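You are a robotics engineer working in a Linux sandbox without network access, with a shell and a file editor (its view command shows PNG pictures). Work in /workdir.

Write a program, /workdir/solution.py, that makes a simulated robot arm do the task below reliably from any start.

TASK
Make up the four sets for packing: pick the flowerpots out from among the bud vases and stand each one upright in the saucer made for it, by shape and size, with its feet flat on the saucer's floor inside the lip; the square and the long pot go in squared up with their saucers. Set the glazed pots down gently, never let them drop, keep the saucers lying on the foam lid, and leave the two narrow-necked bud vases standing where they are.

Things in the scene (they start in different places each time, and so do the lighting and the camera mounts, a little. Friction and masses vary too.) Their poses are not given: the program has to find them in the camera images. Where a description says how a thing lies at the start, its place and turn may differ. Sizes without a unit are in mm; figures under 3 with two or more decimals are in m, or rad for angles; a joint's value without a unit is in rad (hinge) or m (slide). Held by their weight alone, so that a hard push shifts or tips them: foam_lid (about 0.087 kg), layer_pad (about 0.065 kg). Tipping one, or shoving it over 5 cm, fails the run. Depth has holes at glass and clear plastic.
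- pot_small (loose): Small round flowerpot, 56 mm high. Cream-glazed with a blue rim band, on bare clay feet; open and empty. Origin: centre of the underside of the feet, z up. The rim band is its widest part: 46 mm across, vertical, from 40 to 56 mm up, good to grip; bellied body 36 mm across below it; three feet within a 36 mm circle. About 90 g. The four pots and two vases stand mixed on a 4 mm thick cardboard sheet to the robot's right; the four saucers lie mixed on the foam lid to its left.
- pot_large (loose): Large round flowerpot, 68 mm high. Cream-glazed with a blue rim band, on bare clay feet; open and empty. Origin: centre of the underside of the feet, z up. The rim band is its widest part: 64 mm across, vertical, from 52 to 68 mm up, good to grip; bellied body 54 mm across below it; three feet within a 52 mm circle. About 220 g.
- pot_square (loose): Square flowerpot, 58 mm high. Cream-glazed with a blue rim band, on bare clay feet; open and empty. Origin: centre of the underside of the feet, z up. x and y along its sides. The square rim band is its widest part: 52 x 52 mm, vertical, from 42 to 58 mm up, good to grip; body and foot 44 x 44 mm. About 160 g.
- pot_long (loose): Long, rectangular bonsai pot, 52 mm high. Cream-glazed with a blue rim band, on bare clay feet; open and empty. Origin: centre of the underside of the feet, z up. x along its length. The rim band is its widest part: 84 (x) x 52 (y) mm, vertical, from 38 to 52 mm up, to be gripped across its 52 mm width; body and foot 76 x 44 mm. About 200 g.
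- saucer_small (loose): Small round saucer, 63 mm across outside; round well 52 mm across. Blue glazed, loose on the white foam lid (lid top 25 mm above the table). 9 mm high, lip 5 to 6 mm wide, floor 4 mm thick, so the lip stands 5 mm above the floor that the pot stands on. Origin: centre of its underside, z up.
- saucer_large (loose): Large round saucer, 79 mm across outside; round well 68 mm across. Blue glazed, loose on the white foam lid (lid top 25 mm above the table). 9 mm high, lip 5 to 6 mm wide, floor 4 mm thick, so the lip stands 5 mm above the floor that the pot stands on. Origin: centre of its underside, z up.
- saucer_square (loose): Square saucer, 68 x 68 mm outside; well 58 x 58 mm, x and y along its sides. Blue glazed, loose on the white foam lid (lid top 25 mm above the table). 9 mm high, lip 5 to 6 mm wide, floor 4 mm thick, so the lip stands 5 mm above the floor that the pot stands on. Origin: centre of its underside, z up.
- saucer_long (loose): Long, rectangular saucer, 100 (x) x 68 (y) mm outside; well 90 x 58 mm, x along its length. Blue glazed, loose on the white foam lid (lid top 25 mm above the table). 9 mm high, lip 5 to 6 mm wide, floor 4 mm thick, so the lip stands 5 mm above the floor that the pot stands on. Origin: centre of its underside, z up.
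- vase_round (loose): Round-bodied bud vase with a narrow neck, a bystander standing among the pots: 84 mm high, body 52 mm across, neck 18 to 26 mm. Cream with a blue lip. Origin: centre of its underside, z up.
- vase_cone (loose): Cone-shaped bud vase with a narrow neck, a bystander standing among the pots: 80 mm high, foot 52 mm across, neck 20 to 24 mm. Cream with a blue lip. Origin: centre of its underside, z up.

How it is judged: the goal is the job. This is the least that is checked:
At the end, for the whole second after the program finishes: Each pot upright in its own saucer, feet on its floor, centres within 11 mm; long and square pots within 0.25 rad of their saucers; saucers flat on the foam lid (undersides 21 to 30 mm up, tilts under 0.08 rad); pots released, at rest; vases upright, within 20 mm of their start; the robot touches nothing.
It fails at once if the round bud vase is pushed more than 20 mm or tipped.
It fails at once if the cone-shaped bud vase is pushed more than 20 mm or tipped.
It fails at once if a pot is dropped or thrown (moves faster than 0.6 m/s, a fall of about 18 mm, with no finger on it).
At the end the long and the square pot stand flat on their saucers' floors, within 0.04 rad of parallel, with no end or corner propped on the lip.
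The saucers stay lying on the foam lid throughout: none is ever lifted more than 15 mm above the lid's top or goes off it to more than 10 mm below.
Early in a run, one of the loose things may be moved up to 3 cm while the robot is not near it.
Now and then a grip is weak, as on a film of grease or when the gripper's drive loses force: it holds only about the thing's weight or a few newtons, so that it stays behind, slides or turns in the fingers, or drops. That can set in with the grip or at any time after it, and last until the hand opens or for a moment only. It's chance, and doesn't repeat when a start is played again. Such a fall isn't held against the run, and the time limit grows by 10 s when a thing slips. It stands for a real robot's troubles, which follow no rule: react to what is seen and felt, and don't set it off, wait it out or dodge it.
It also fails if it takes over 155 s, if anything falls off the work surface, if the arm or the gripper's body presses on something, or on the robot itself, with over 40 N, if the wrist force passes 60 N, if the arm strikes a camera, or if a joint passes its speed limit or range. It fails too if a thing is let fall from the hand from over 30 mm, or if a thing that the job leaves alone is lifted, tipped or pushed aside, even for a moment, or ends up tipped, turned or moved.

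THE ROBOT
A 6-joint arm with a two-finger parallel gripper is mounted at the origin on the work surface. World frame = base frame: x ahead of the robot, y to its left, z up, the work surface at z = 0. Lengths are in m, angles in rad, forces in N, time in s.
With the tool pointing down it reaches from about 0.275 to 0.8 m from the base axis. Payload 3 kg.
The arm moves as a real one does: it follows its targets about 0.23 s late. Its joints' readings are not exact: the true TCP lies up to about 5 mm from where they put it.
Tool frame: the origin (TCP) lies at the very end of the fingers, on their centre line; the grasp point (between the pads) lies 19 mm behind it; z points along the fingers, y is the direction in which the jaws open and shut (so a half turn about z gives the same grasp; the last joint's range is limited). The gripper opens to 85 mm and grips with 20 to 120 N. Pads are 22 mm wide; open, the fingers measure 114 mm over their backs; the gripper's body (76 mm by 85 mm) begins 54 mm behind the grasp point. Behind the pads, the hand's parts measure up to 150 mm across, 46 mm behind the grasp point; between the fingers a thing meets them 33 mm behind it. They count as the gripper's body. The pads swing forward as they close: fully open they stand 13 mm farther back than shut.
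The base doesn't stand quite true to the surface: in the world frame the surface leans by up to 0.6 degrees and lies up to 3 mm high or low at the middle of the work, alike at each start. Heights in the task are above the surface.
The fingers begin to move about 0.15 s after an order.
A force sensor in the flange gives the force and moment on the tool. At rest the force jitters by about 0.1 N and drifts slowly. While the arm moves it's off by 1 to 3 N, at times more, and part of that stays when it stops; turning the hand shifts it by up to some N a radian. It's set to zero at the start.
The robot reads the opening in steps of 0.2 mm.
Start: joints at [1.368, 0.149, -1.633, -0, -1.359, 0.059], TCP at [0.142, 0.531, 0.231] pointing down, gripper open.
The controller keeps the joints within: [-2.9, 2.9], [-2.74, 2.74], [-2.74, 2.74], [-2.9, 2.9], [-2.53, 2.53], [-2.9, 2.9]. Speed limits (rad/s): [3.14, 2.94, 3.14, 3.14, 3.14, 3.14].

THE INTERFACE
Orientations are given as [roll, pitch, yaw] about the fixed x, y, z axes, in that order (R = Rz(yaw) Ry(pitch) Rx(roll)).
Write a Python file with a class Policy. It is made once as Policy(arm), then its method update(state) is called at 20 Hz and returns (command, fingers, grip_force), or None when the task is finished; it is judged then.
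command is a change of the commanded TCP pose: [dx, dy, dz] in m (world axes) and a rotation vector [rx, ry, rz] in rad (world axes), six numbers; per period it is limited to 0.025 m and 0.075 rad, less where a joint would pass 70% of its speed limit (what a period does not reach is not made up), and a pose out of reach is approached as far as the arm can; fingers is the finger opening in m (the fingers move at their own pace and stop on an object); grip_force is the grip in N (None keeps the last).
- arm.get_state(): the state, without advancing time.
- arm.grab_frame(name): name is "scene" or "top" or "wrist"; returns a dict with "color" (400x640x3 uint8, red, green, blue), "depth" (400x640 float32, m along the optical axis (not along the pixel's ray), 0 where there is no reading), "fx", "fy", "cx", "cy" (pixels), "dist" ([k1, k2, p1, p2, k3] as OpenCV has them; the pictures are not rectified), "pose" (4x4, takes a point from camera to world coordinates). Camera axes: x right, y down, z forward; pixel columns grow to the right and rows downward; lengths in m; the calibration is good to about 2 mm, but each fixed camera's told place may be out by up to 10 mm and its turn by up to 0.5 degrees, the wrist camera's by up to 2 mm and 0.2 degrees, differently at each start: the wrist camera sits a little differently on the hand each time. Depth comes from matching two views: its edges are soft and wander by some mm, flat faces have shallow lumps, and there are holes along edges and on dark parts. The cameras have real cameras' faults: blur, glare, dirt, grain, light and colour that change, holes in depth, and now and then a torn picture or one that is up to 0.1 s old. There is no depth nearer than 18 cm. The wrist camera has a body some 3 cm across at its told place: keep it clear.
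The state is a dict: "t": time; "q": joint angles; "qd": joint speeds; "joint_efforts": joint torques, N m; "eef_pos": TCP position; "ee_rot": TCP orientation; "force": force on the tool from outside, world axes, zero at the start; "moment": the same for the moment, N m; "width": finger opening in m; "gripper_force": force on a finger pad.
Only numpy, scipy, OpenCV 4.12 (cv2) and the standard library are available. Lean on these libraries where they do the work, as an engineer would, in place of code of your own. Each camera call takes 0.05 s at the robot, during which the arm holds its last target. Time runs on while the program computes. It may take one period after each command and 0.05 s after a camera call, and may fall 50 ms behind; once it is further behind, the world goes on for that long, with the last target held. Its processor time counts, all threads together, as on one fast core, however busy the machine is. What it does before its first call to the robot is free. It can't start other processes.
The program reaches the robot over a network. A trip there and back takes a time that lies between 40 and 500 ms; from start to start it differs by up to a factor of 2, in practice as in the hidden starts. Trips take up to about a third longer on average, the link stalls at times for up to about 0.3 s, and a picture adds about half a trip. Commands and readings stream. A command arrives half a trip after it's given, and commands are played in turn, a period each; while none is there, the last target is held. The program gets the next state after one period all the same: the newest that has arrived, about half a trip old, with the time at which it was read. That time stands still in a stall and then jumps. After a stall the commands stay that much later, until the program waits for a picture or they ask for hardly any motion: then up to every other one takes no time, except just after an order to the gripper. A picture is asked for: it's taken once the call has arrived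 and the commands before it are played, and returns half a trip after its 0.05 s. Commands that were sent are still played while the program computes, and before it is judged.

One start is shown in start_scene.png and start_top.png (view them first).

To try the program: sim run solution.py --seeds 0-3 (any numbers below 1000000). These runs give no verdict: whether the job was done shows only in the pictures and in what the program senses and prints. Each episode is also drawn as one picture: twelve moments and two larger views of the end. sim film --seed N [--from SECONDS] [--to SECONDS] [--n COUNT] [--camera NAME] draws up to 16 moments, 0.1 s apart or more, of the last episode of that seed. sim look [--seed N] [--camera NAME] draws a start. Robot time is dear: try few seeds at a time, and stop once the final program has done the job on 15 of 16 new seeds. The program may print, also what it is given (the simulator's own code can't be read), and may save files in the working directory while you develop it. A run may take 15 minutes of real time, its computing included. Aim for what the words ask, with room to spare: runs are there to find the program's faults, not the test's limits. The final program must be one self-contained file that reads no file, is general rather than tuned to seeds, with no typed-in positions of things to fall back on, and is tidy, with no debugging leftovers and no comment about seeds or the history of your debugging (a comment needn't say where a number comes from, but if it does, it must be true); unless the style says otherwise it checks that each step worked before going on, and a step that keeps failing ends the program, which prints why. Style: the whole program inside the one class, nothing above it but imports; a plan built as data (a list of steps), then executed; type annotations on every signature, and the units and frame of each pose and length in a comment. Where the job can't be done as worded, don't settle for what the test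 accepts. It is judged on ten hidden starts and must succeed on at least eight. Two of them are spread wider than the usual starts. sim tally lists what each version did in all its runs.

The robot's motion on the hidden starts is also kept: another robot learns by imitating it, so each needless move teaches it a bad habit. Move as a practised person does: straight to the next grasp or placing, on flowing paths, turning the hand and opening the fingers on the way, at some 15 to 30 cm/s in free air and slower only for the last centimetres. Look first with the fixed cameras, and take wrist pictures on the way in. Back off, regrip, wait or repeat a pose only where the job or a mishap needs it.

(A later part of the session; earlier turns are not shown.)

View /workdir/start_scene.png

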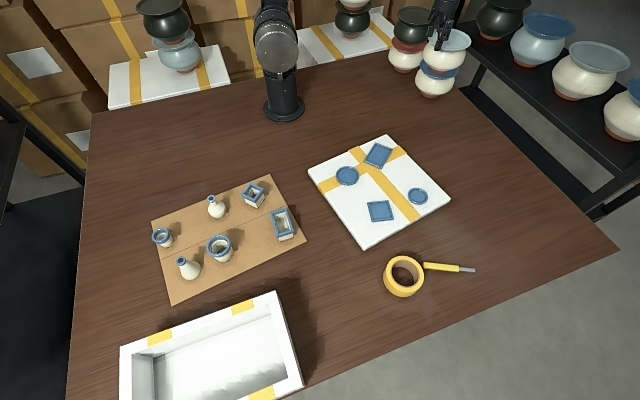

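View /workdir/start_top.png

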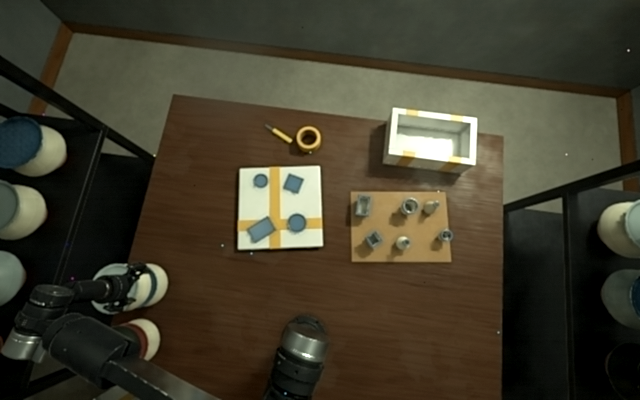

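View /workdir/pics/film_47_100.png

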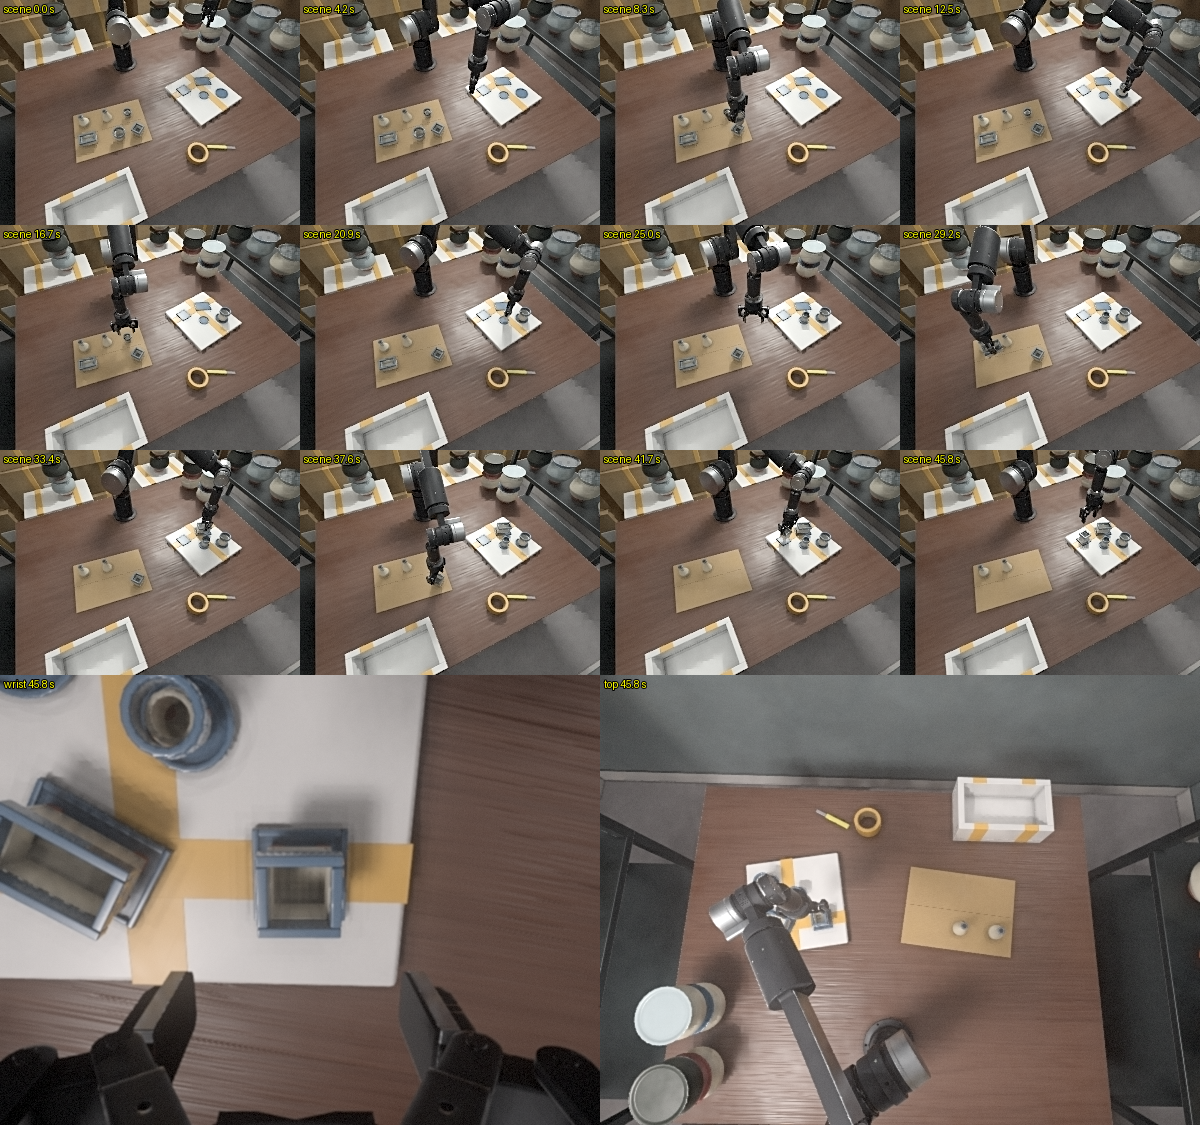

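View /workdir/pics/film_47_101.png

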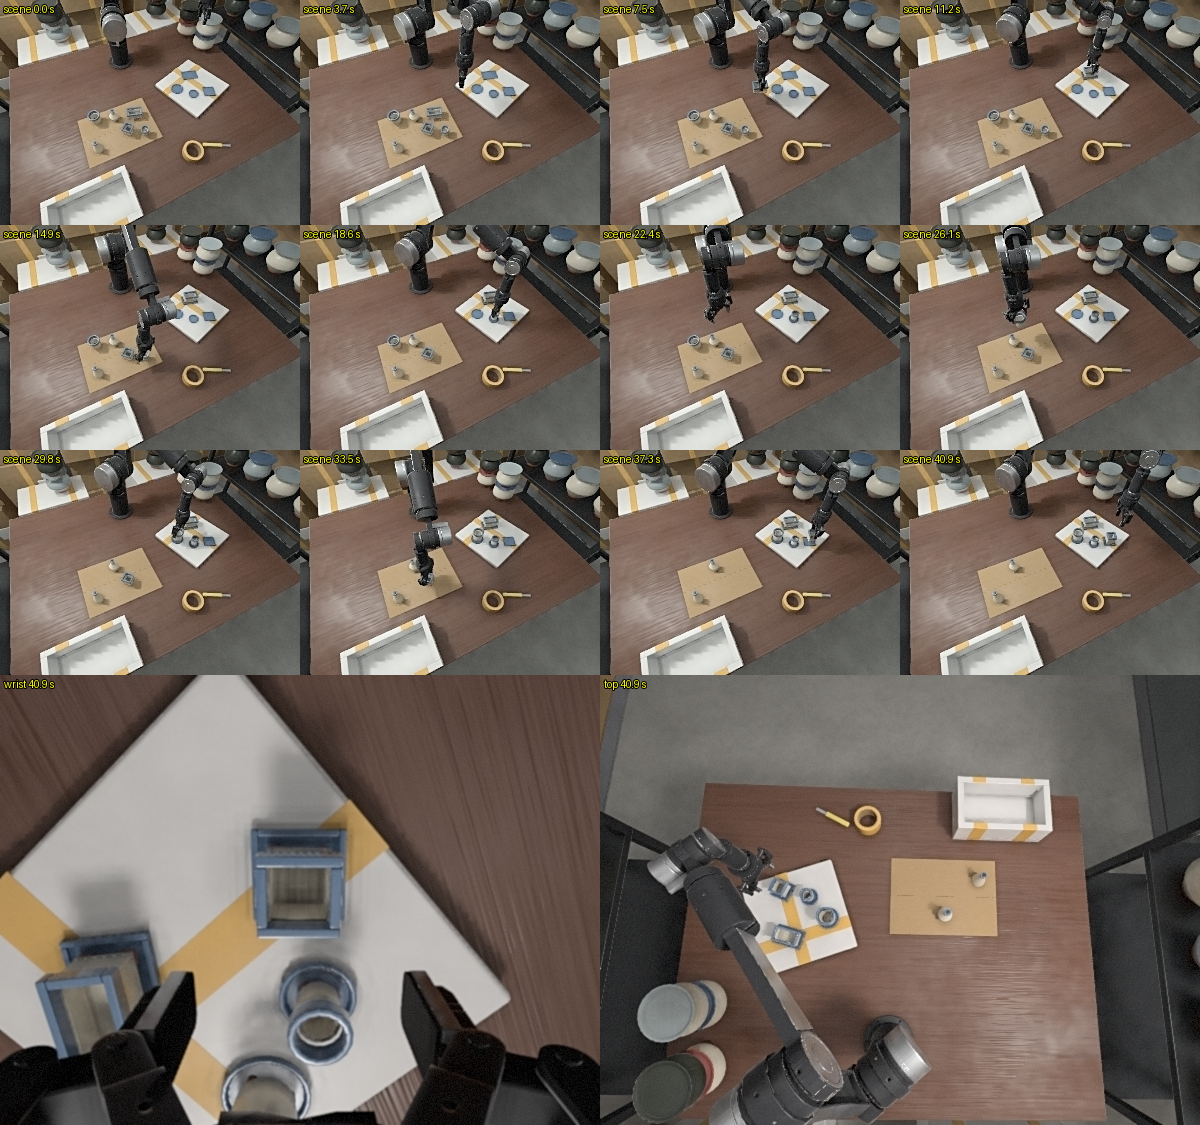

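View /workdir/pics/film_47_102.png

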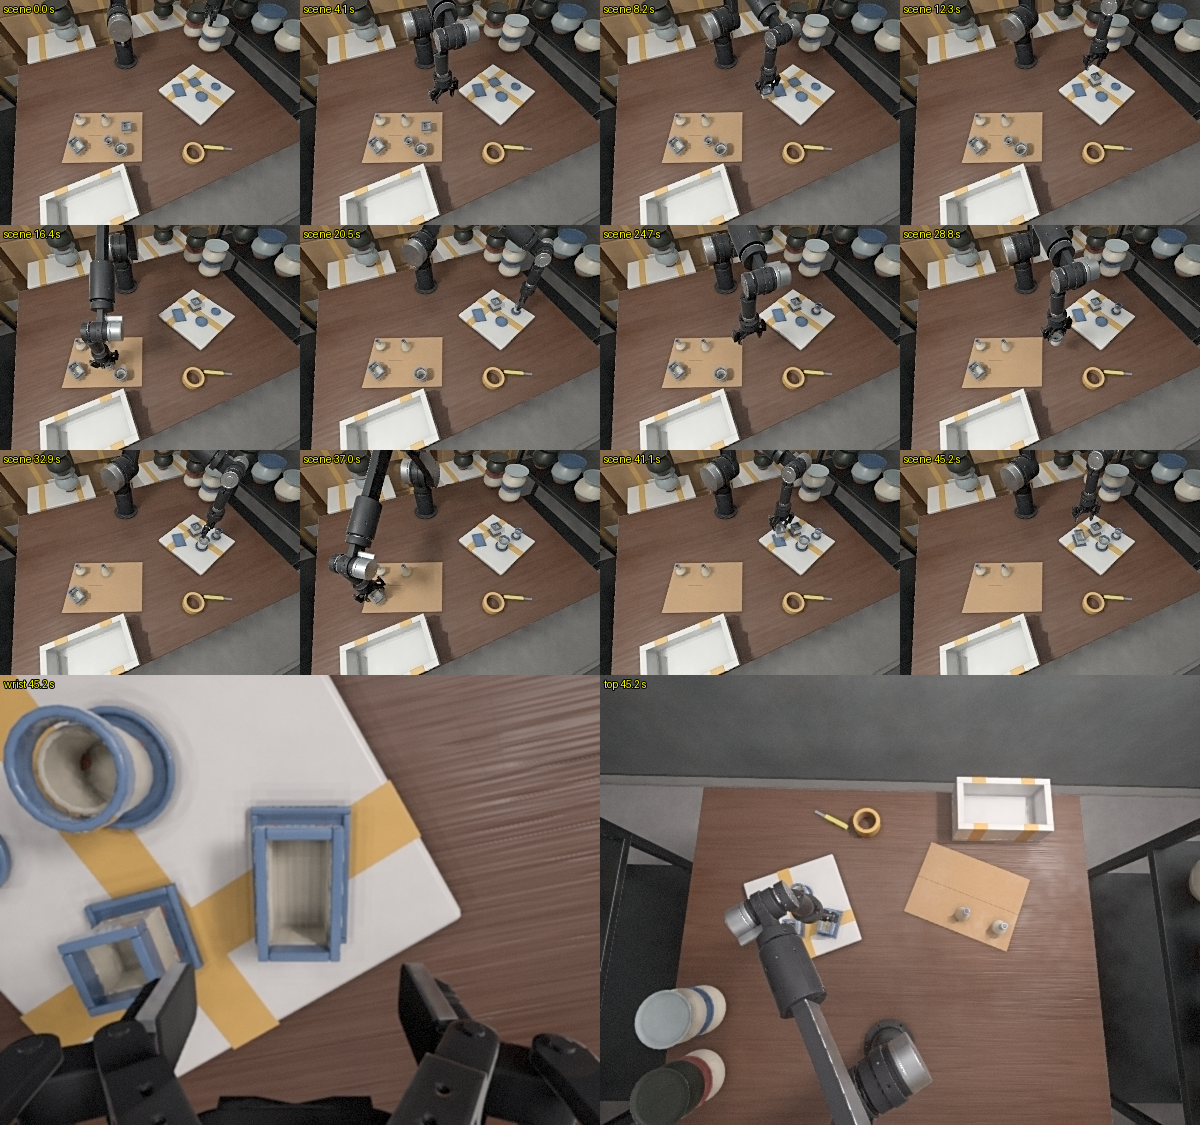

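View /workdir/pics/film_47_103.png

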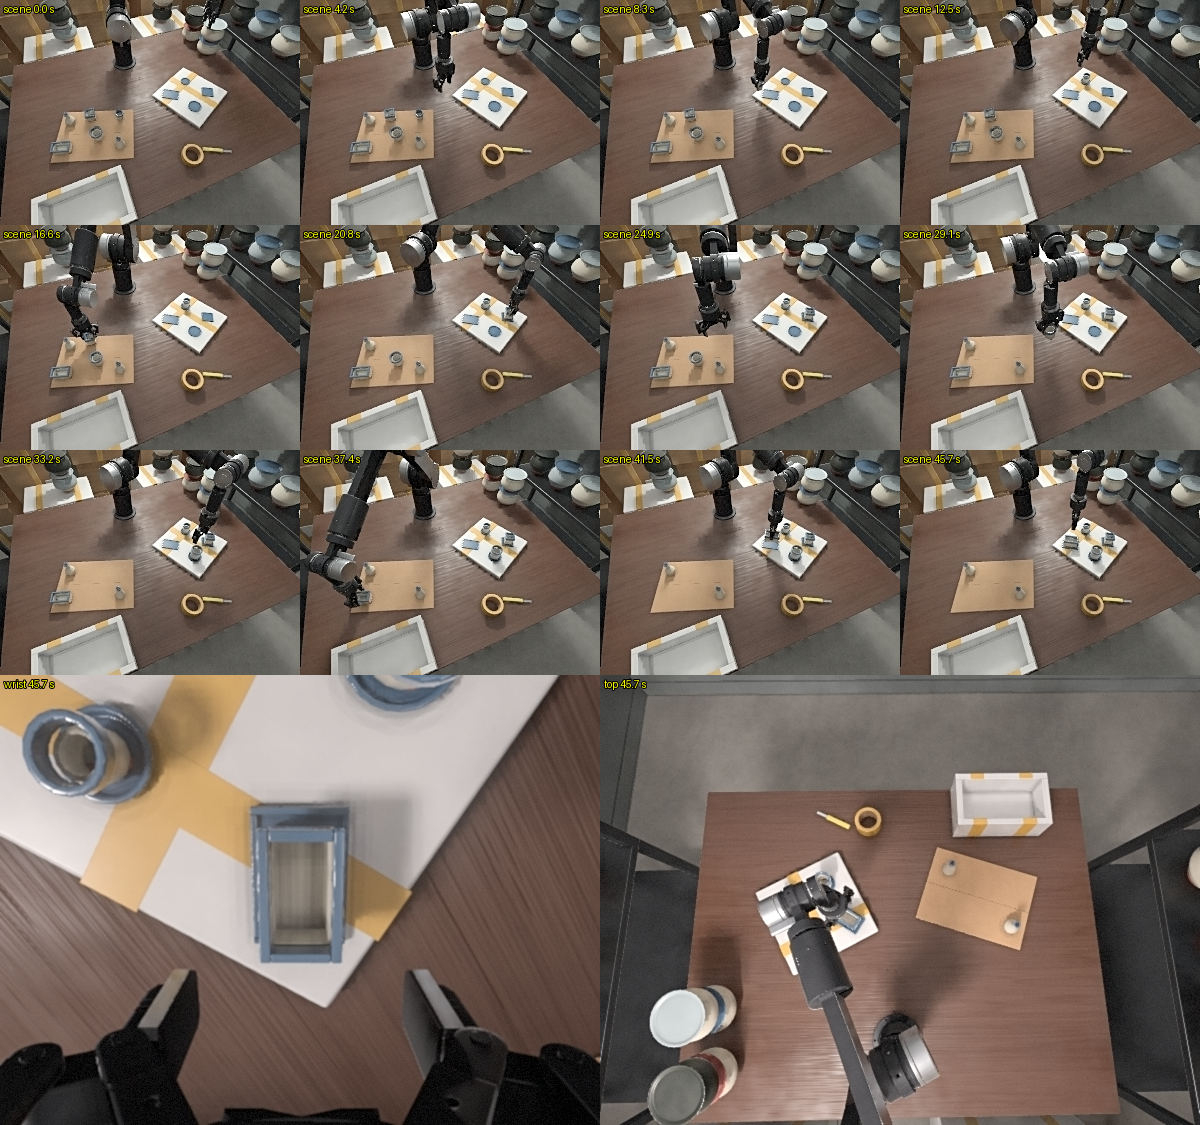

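```bash
cd /workdir && sim run solution.py --seeds 104-107
```

```text
seed 104: ran (44.84 s, 0.38 s of it while the program computed)
  peaks (forces smoothed over 0.04 s; joint_speed as a share of its limit): {'wrist_N': 17.29, 'joint_speed': 0.2}
  printed:
    11.5 s: square is seated, 1.4 mm and 0.007 rad off
    21.2 s: long is seated, 1.3 mm and 0.002 rad off
    31.9 s: large is seated, 0.7 mm and 0.000 rad off
    43.4 s: small is seated, 0.6 mm and 0.000 rad off
    All four pots stand in their saucers.
seed 105: ran (44.69 s, 0.28 s of it while the program computed)
  peaks (forces smoothed over 0.04 s; joint_speed as a share of its limit): {'wrist_N': 14.92, 'joint_speed': 0.22}
  printed:
    11.5 s: large is seated, 1.7 mm and 0.000 rad off
    22.7 s: long is seated, 1.3 mm and 0.004 rad off
    32.8 s: square is seated, 0.9 mm and 0.001 rad off
    43.2 s: small is seated, 1.5 mm and 0.000 rad off
    All four pots stand in their saucers.
seed 106: ran (41.72 s, 0.31 s of it while the program computed)
  peaks (forces smoothed over 0.04 s; joint_speed as a share of its limit): {'wrist_N': 24.84, 'joint_speed': 0.19}
  printed:
    11.5 s: large is seated, 0.7 mm and 0.000 rad off
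    21.7 s: small is seated, 0.8 mm and 0.000 rad off
    30.7 s: square is seated, 0.7 mm and 0.016 rad off
    40.2 s: long is seated, 0.4 mm and 0.003 rad off
    All four pots stand in their saucers.
seed 107: ran (42.34 s, 0.31 s of it while the program computed)
  peaks (forces smoothed over 0.04 s; joint_speed as a share of its limit): {'wrist_N': 14.36, 'joint_speed': 0.22}
  printed:
    11.7 s: large is seated, 1.9 mm and 0.000 rad off
    21.1 s: square is seated, 1.5 mm and 0.000 rad off
    31.3 s: small is seated, 1.1 mm and 0.000 rad off
    40.8 s: long is seated, 0.3 mm and 0.001 rad off
    All four pots stand in their saucers.
seed 104 drawn, picture: /workdir/pics/film_51_104.png
seed 105 drawn, picture: /workdir/pics/film_51_105.png
seed 106 drawn, picture: /workdir/pics/film_51_106.png
seed 107 drawn, picture: /workdir/pics/film_51_107.png
4 run
```

View /workdir/pics/film_51_104.png

View /workdir/pics/film_51_105.png

View /workdir/pics/film_51_106.png

View /workdir/pics/film_51_107.png

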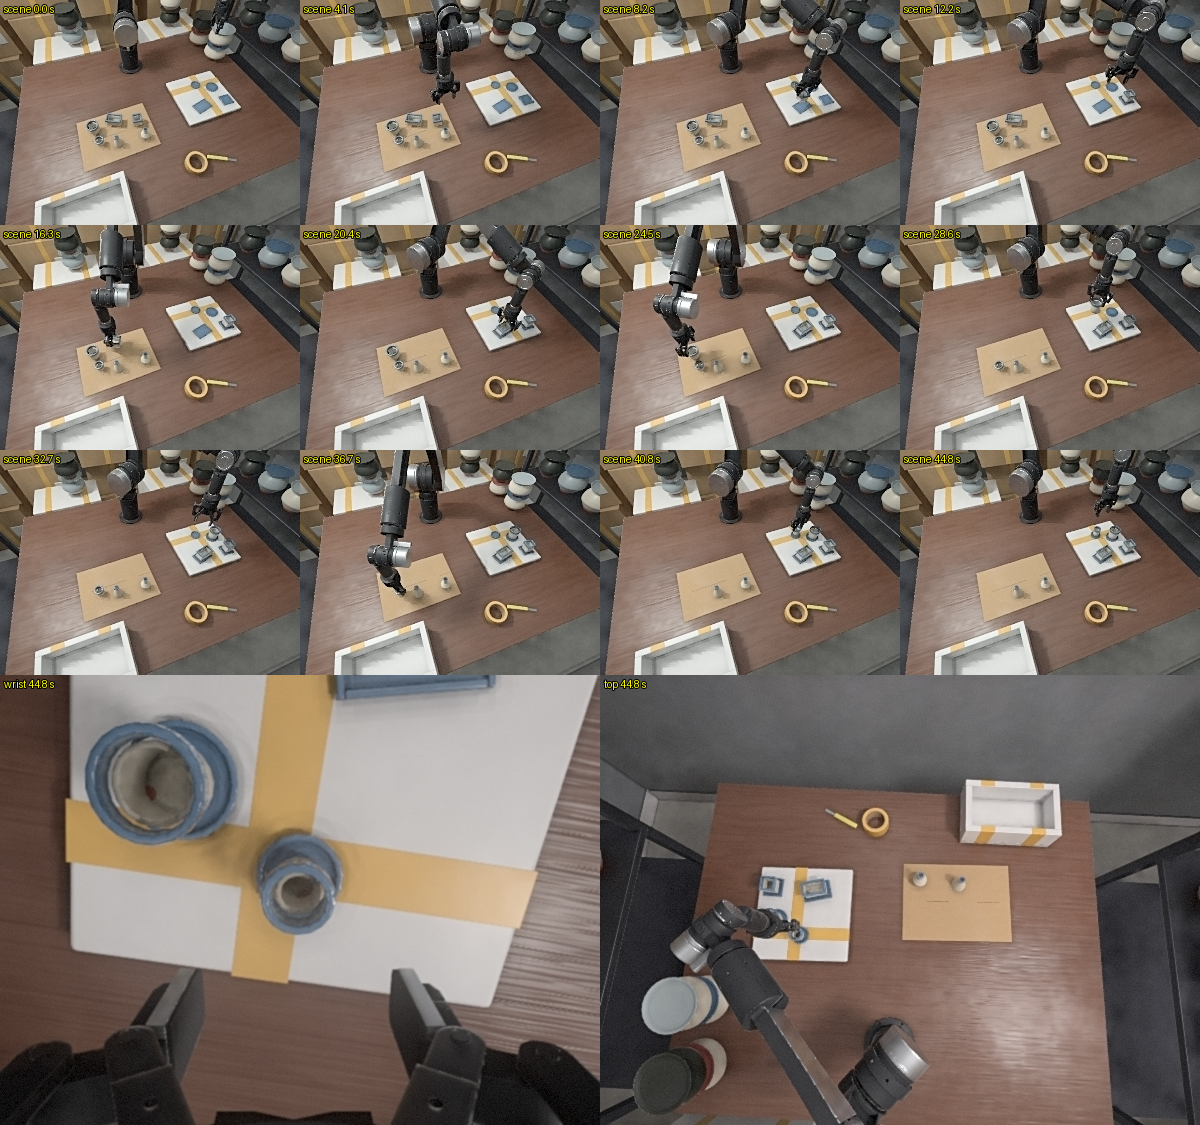

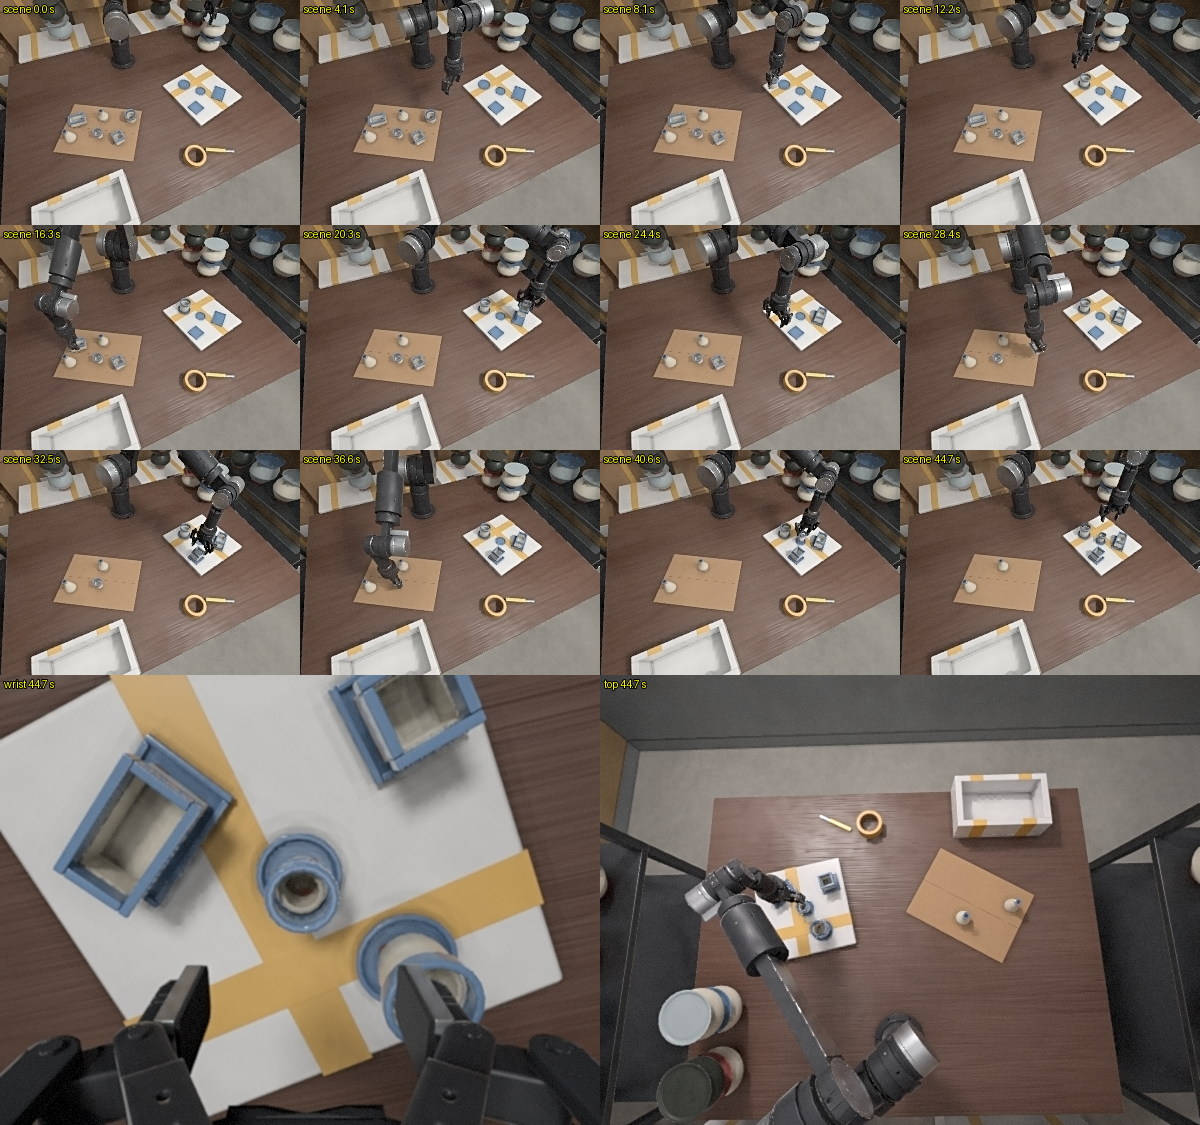

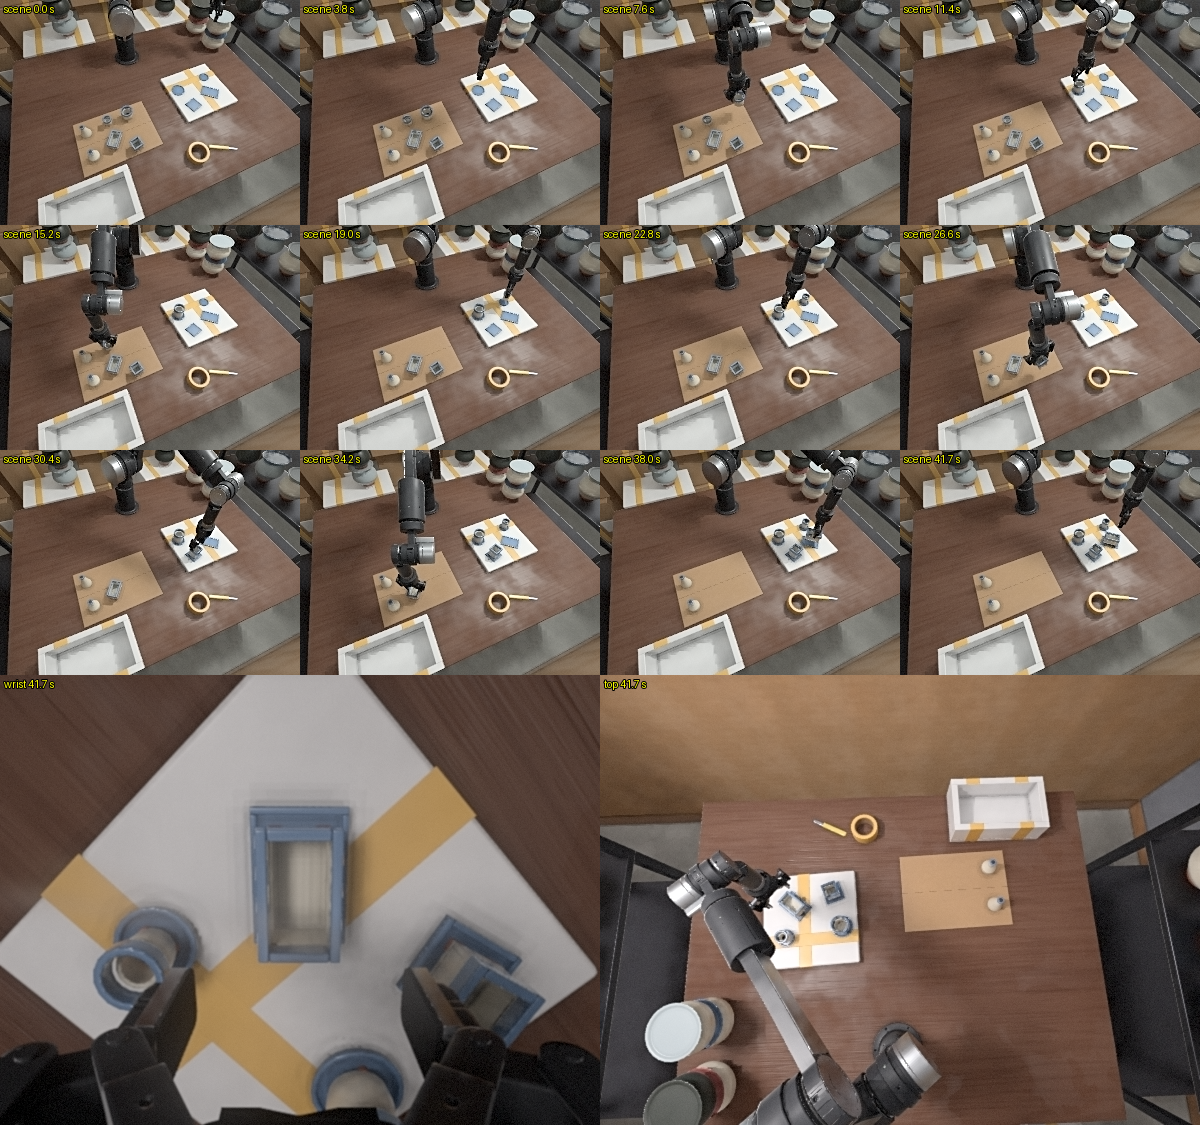

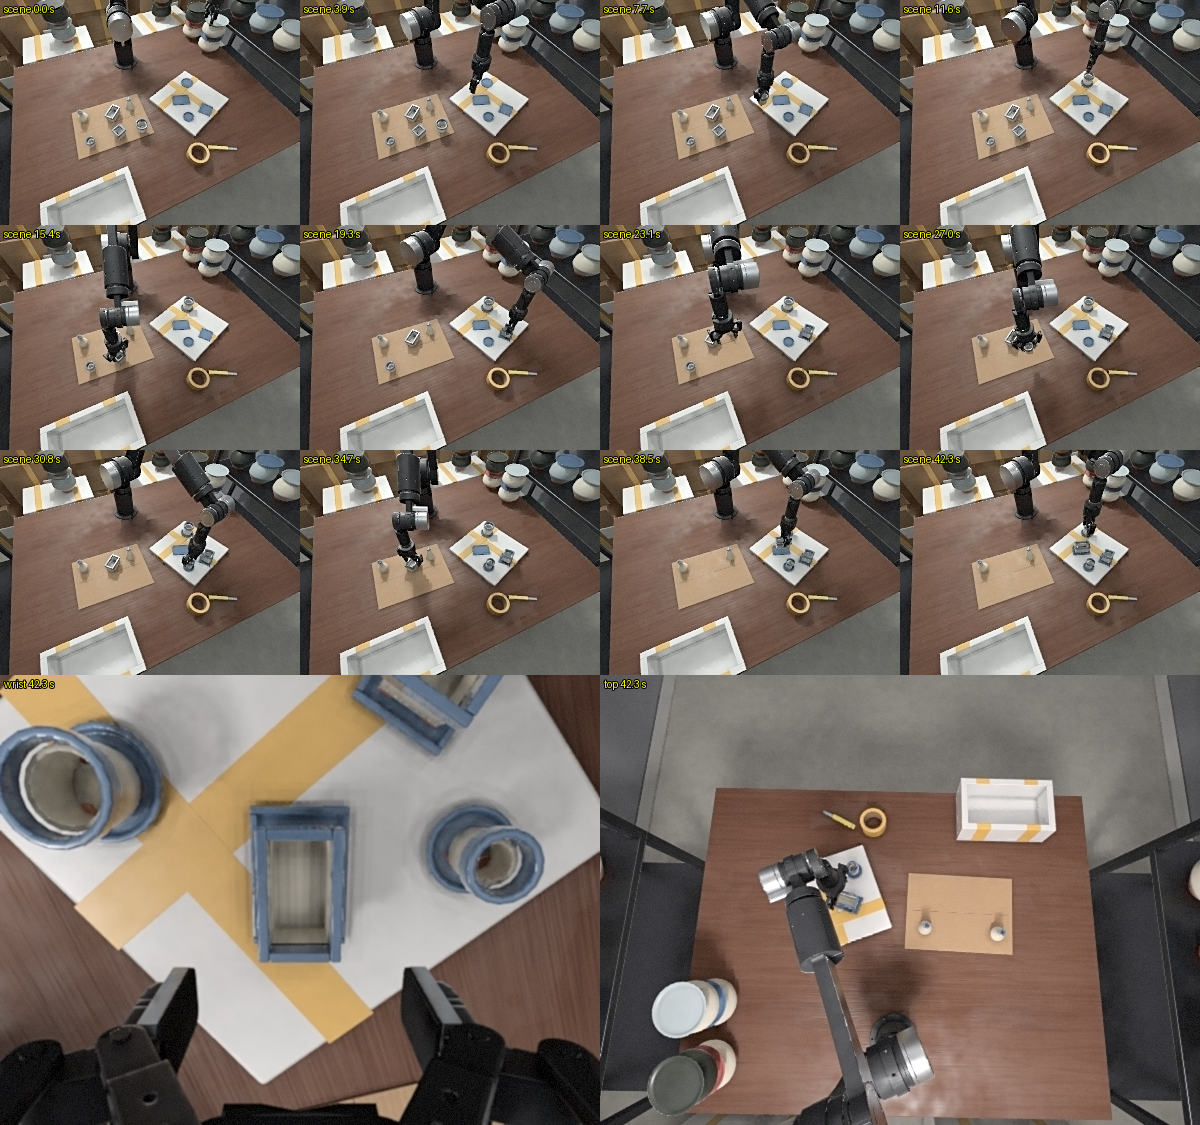

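```bash
cd /workdir && sim run solution.py --seeds 108-111
```

```text
seed 108: ran (45.87 s, 0.64 s of it while the program computed)
  peaks (forces smoothed over 0.04 s; joint_speed as a share of its limit): {'wrist_N': 25.03, 'joint_speed': 0.26}
  printed:
    13.4 s: long is seated, 2.6 mm and 0.002 rad off
    22.7 s: small is seated, 1.2 mm and 0.000 rad off
    33.3 s: large is seated, 1.5 mm and 0.000 rad off
    44.4 s: square is seated, 1.1 mm and 0.010 rad off
    All four pots stand in their saucers.
seed 109: ran (41.41 s, 0.41 s of it while the program computed)
  peaks (forces smoothed over 0.04 s; joint_speed as a share of its limit): {'wrist_N': 21.39, 'joint_speed': 0.2}
  printed:
    12.0 s: long is seated, 2.3 mm and 0.003 rad off
    21.8 s: square is seated, 2.7 mm and 0.001 rad off
    29.9 s: large is seated, 1.3 mm and 0.000 rad off
    39.9 s: small is seated, 3.2 mm and 0.000 rad off
    All four pots stand in their saucers.
seed 110: ran (41.76 s, 0.53 s of it while the program computed)
  peaks (forces smoothed over 0.04 s; joint_speed as a share of its limit): {'wrist_N': 24.47, 'joint_speed': 0.21}
  printed:
    11.8 s: small is seated, 0.3 mm and 0.000 rad off
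    20.5 s: square is seated, 1.0 mm and 0.005 rad off
    30.7 s: large is seated, 1.4 mm and 0.000 rad off
    40.2 s: long is seated, 0.6 mm and 0.004 rad off
    All four pots stand in their saucers.
seed 111: ran (40.27 s, 0.57 s of it while the program computed)
  peaks (forces smoothed over 0.04 s; joint_speed as a share of its limit): {'wrist_N': 23.95, 'joint_speed': 0.21}
  printed:
    10.5 s: small is seated, 1.0 mm and 0.000 rad off
    18.8 s: long is seated, 2.0 mm and 0.006 rad off
    28.6 s: large is seated, 1.8 mm and 0.000 rad off
    38.8 s: square is seated, 0.8 mm and 0.006 rad off
    All four pots stand in their saucers.
seed 108 drawn, picture: /workdir/pics/film_55_108.png
seed 109 drawn, picture: /workdir/pics/film_55_109.png
seed 110 drawn, picture: /workdir/pics/film_55_110.png
seed 111 drawn, picture: /workdir/pics/film_55_111.png
4 run
```

View /workdir/pics/film_55_108.png

View /workdir/pics/film_55_109.png

View /workdir/pics/film_55_110.png

View /workdir/pics/film_55_111.png

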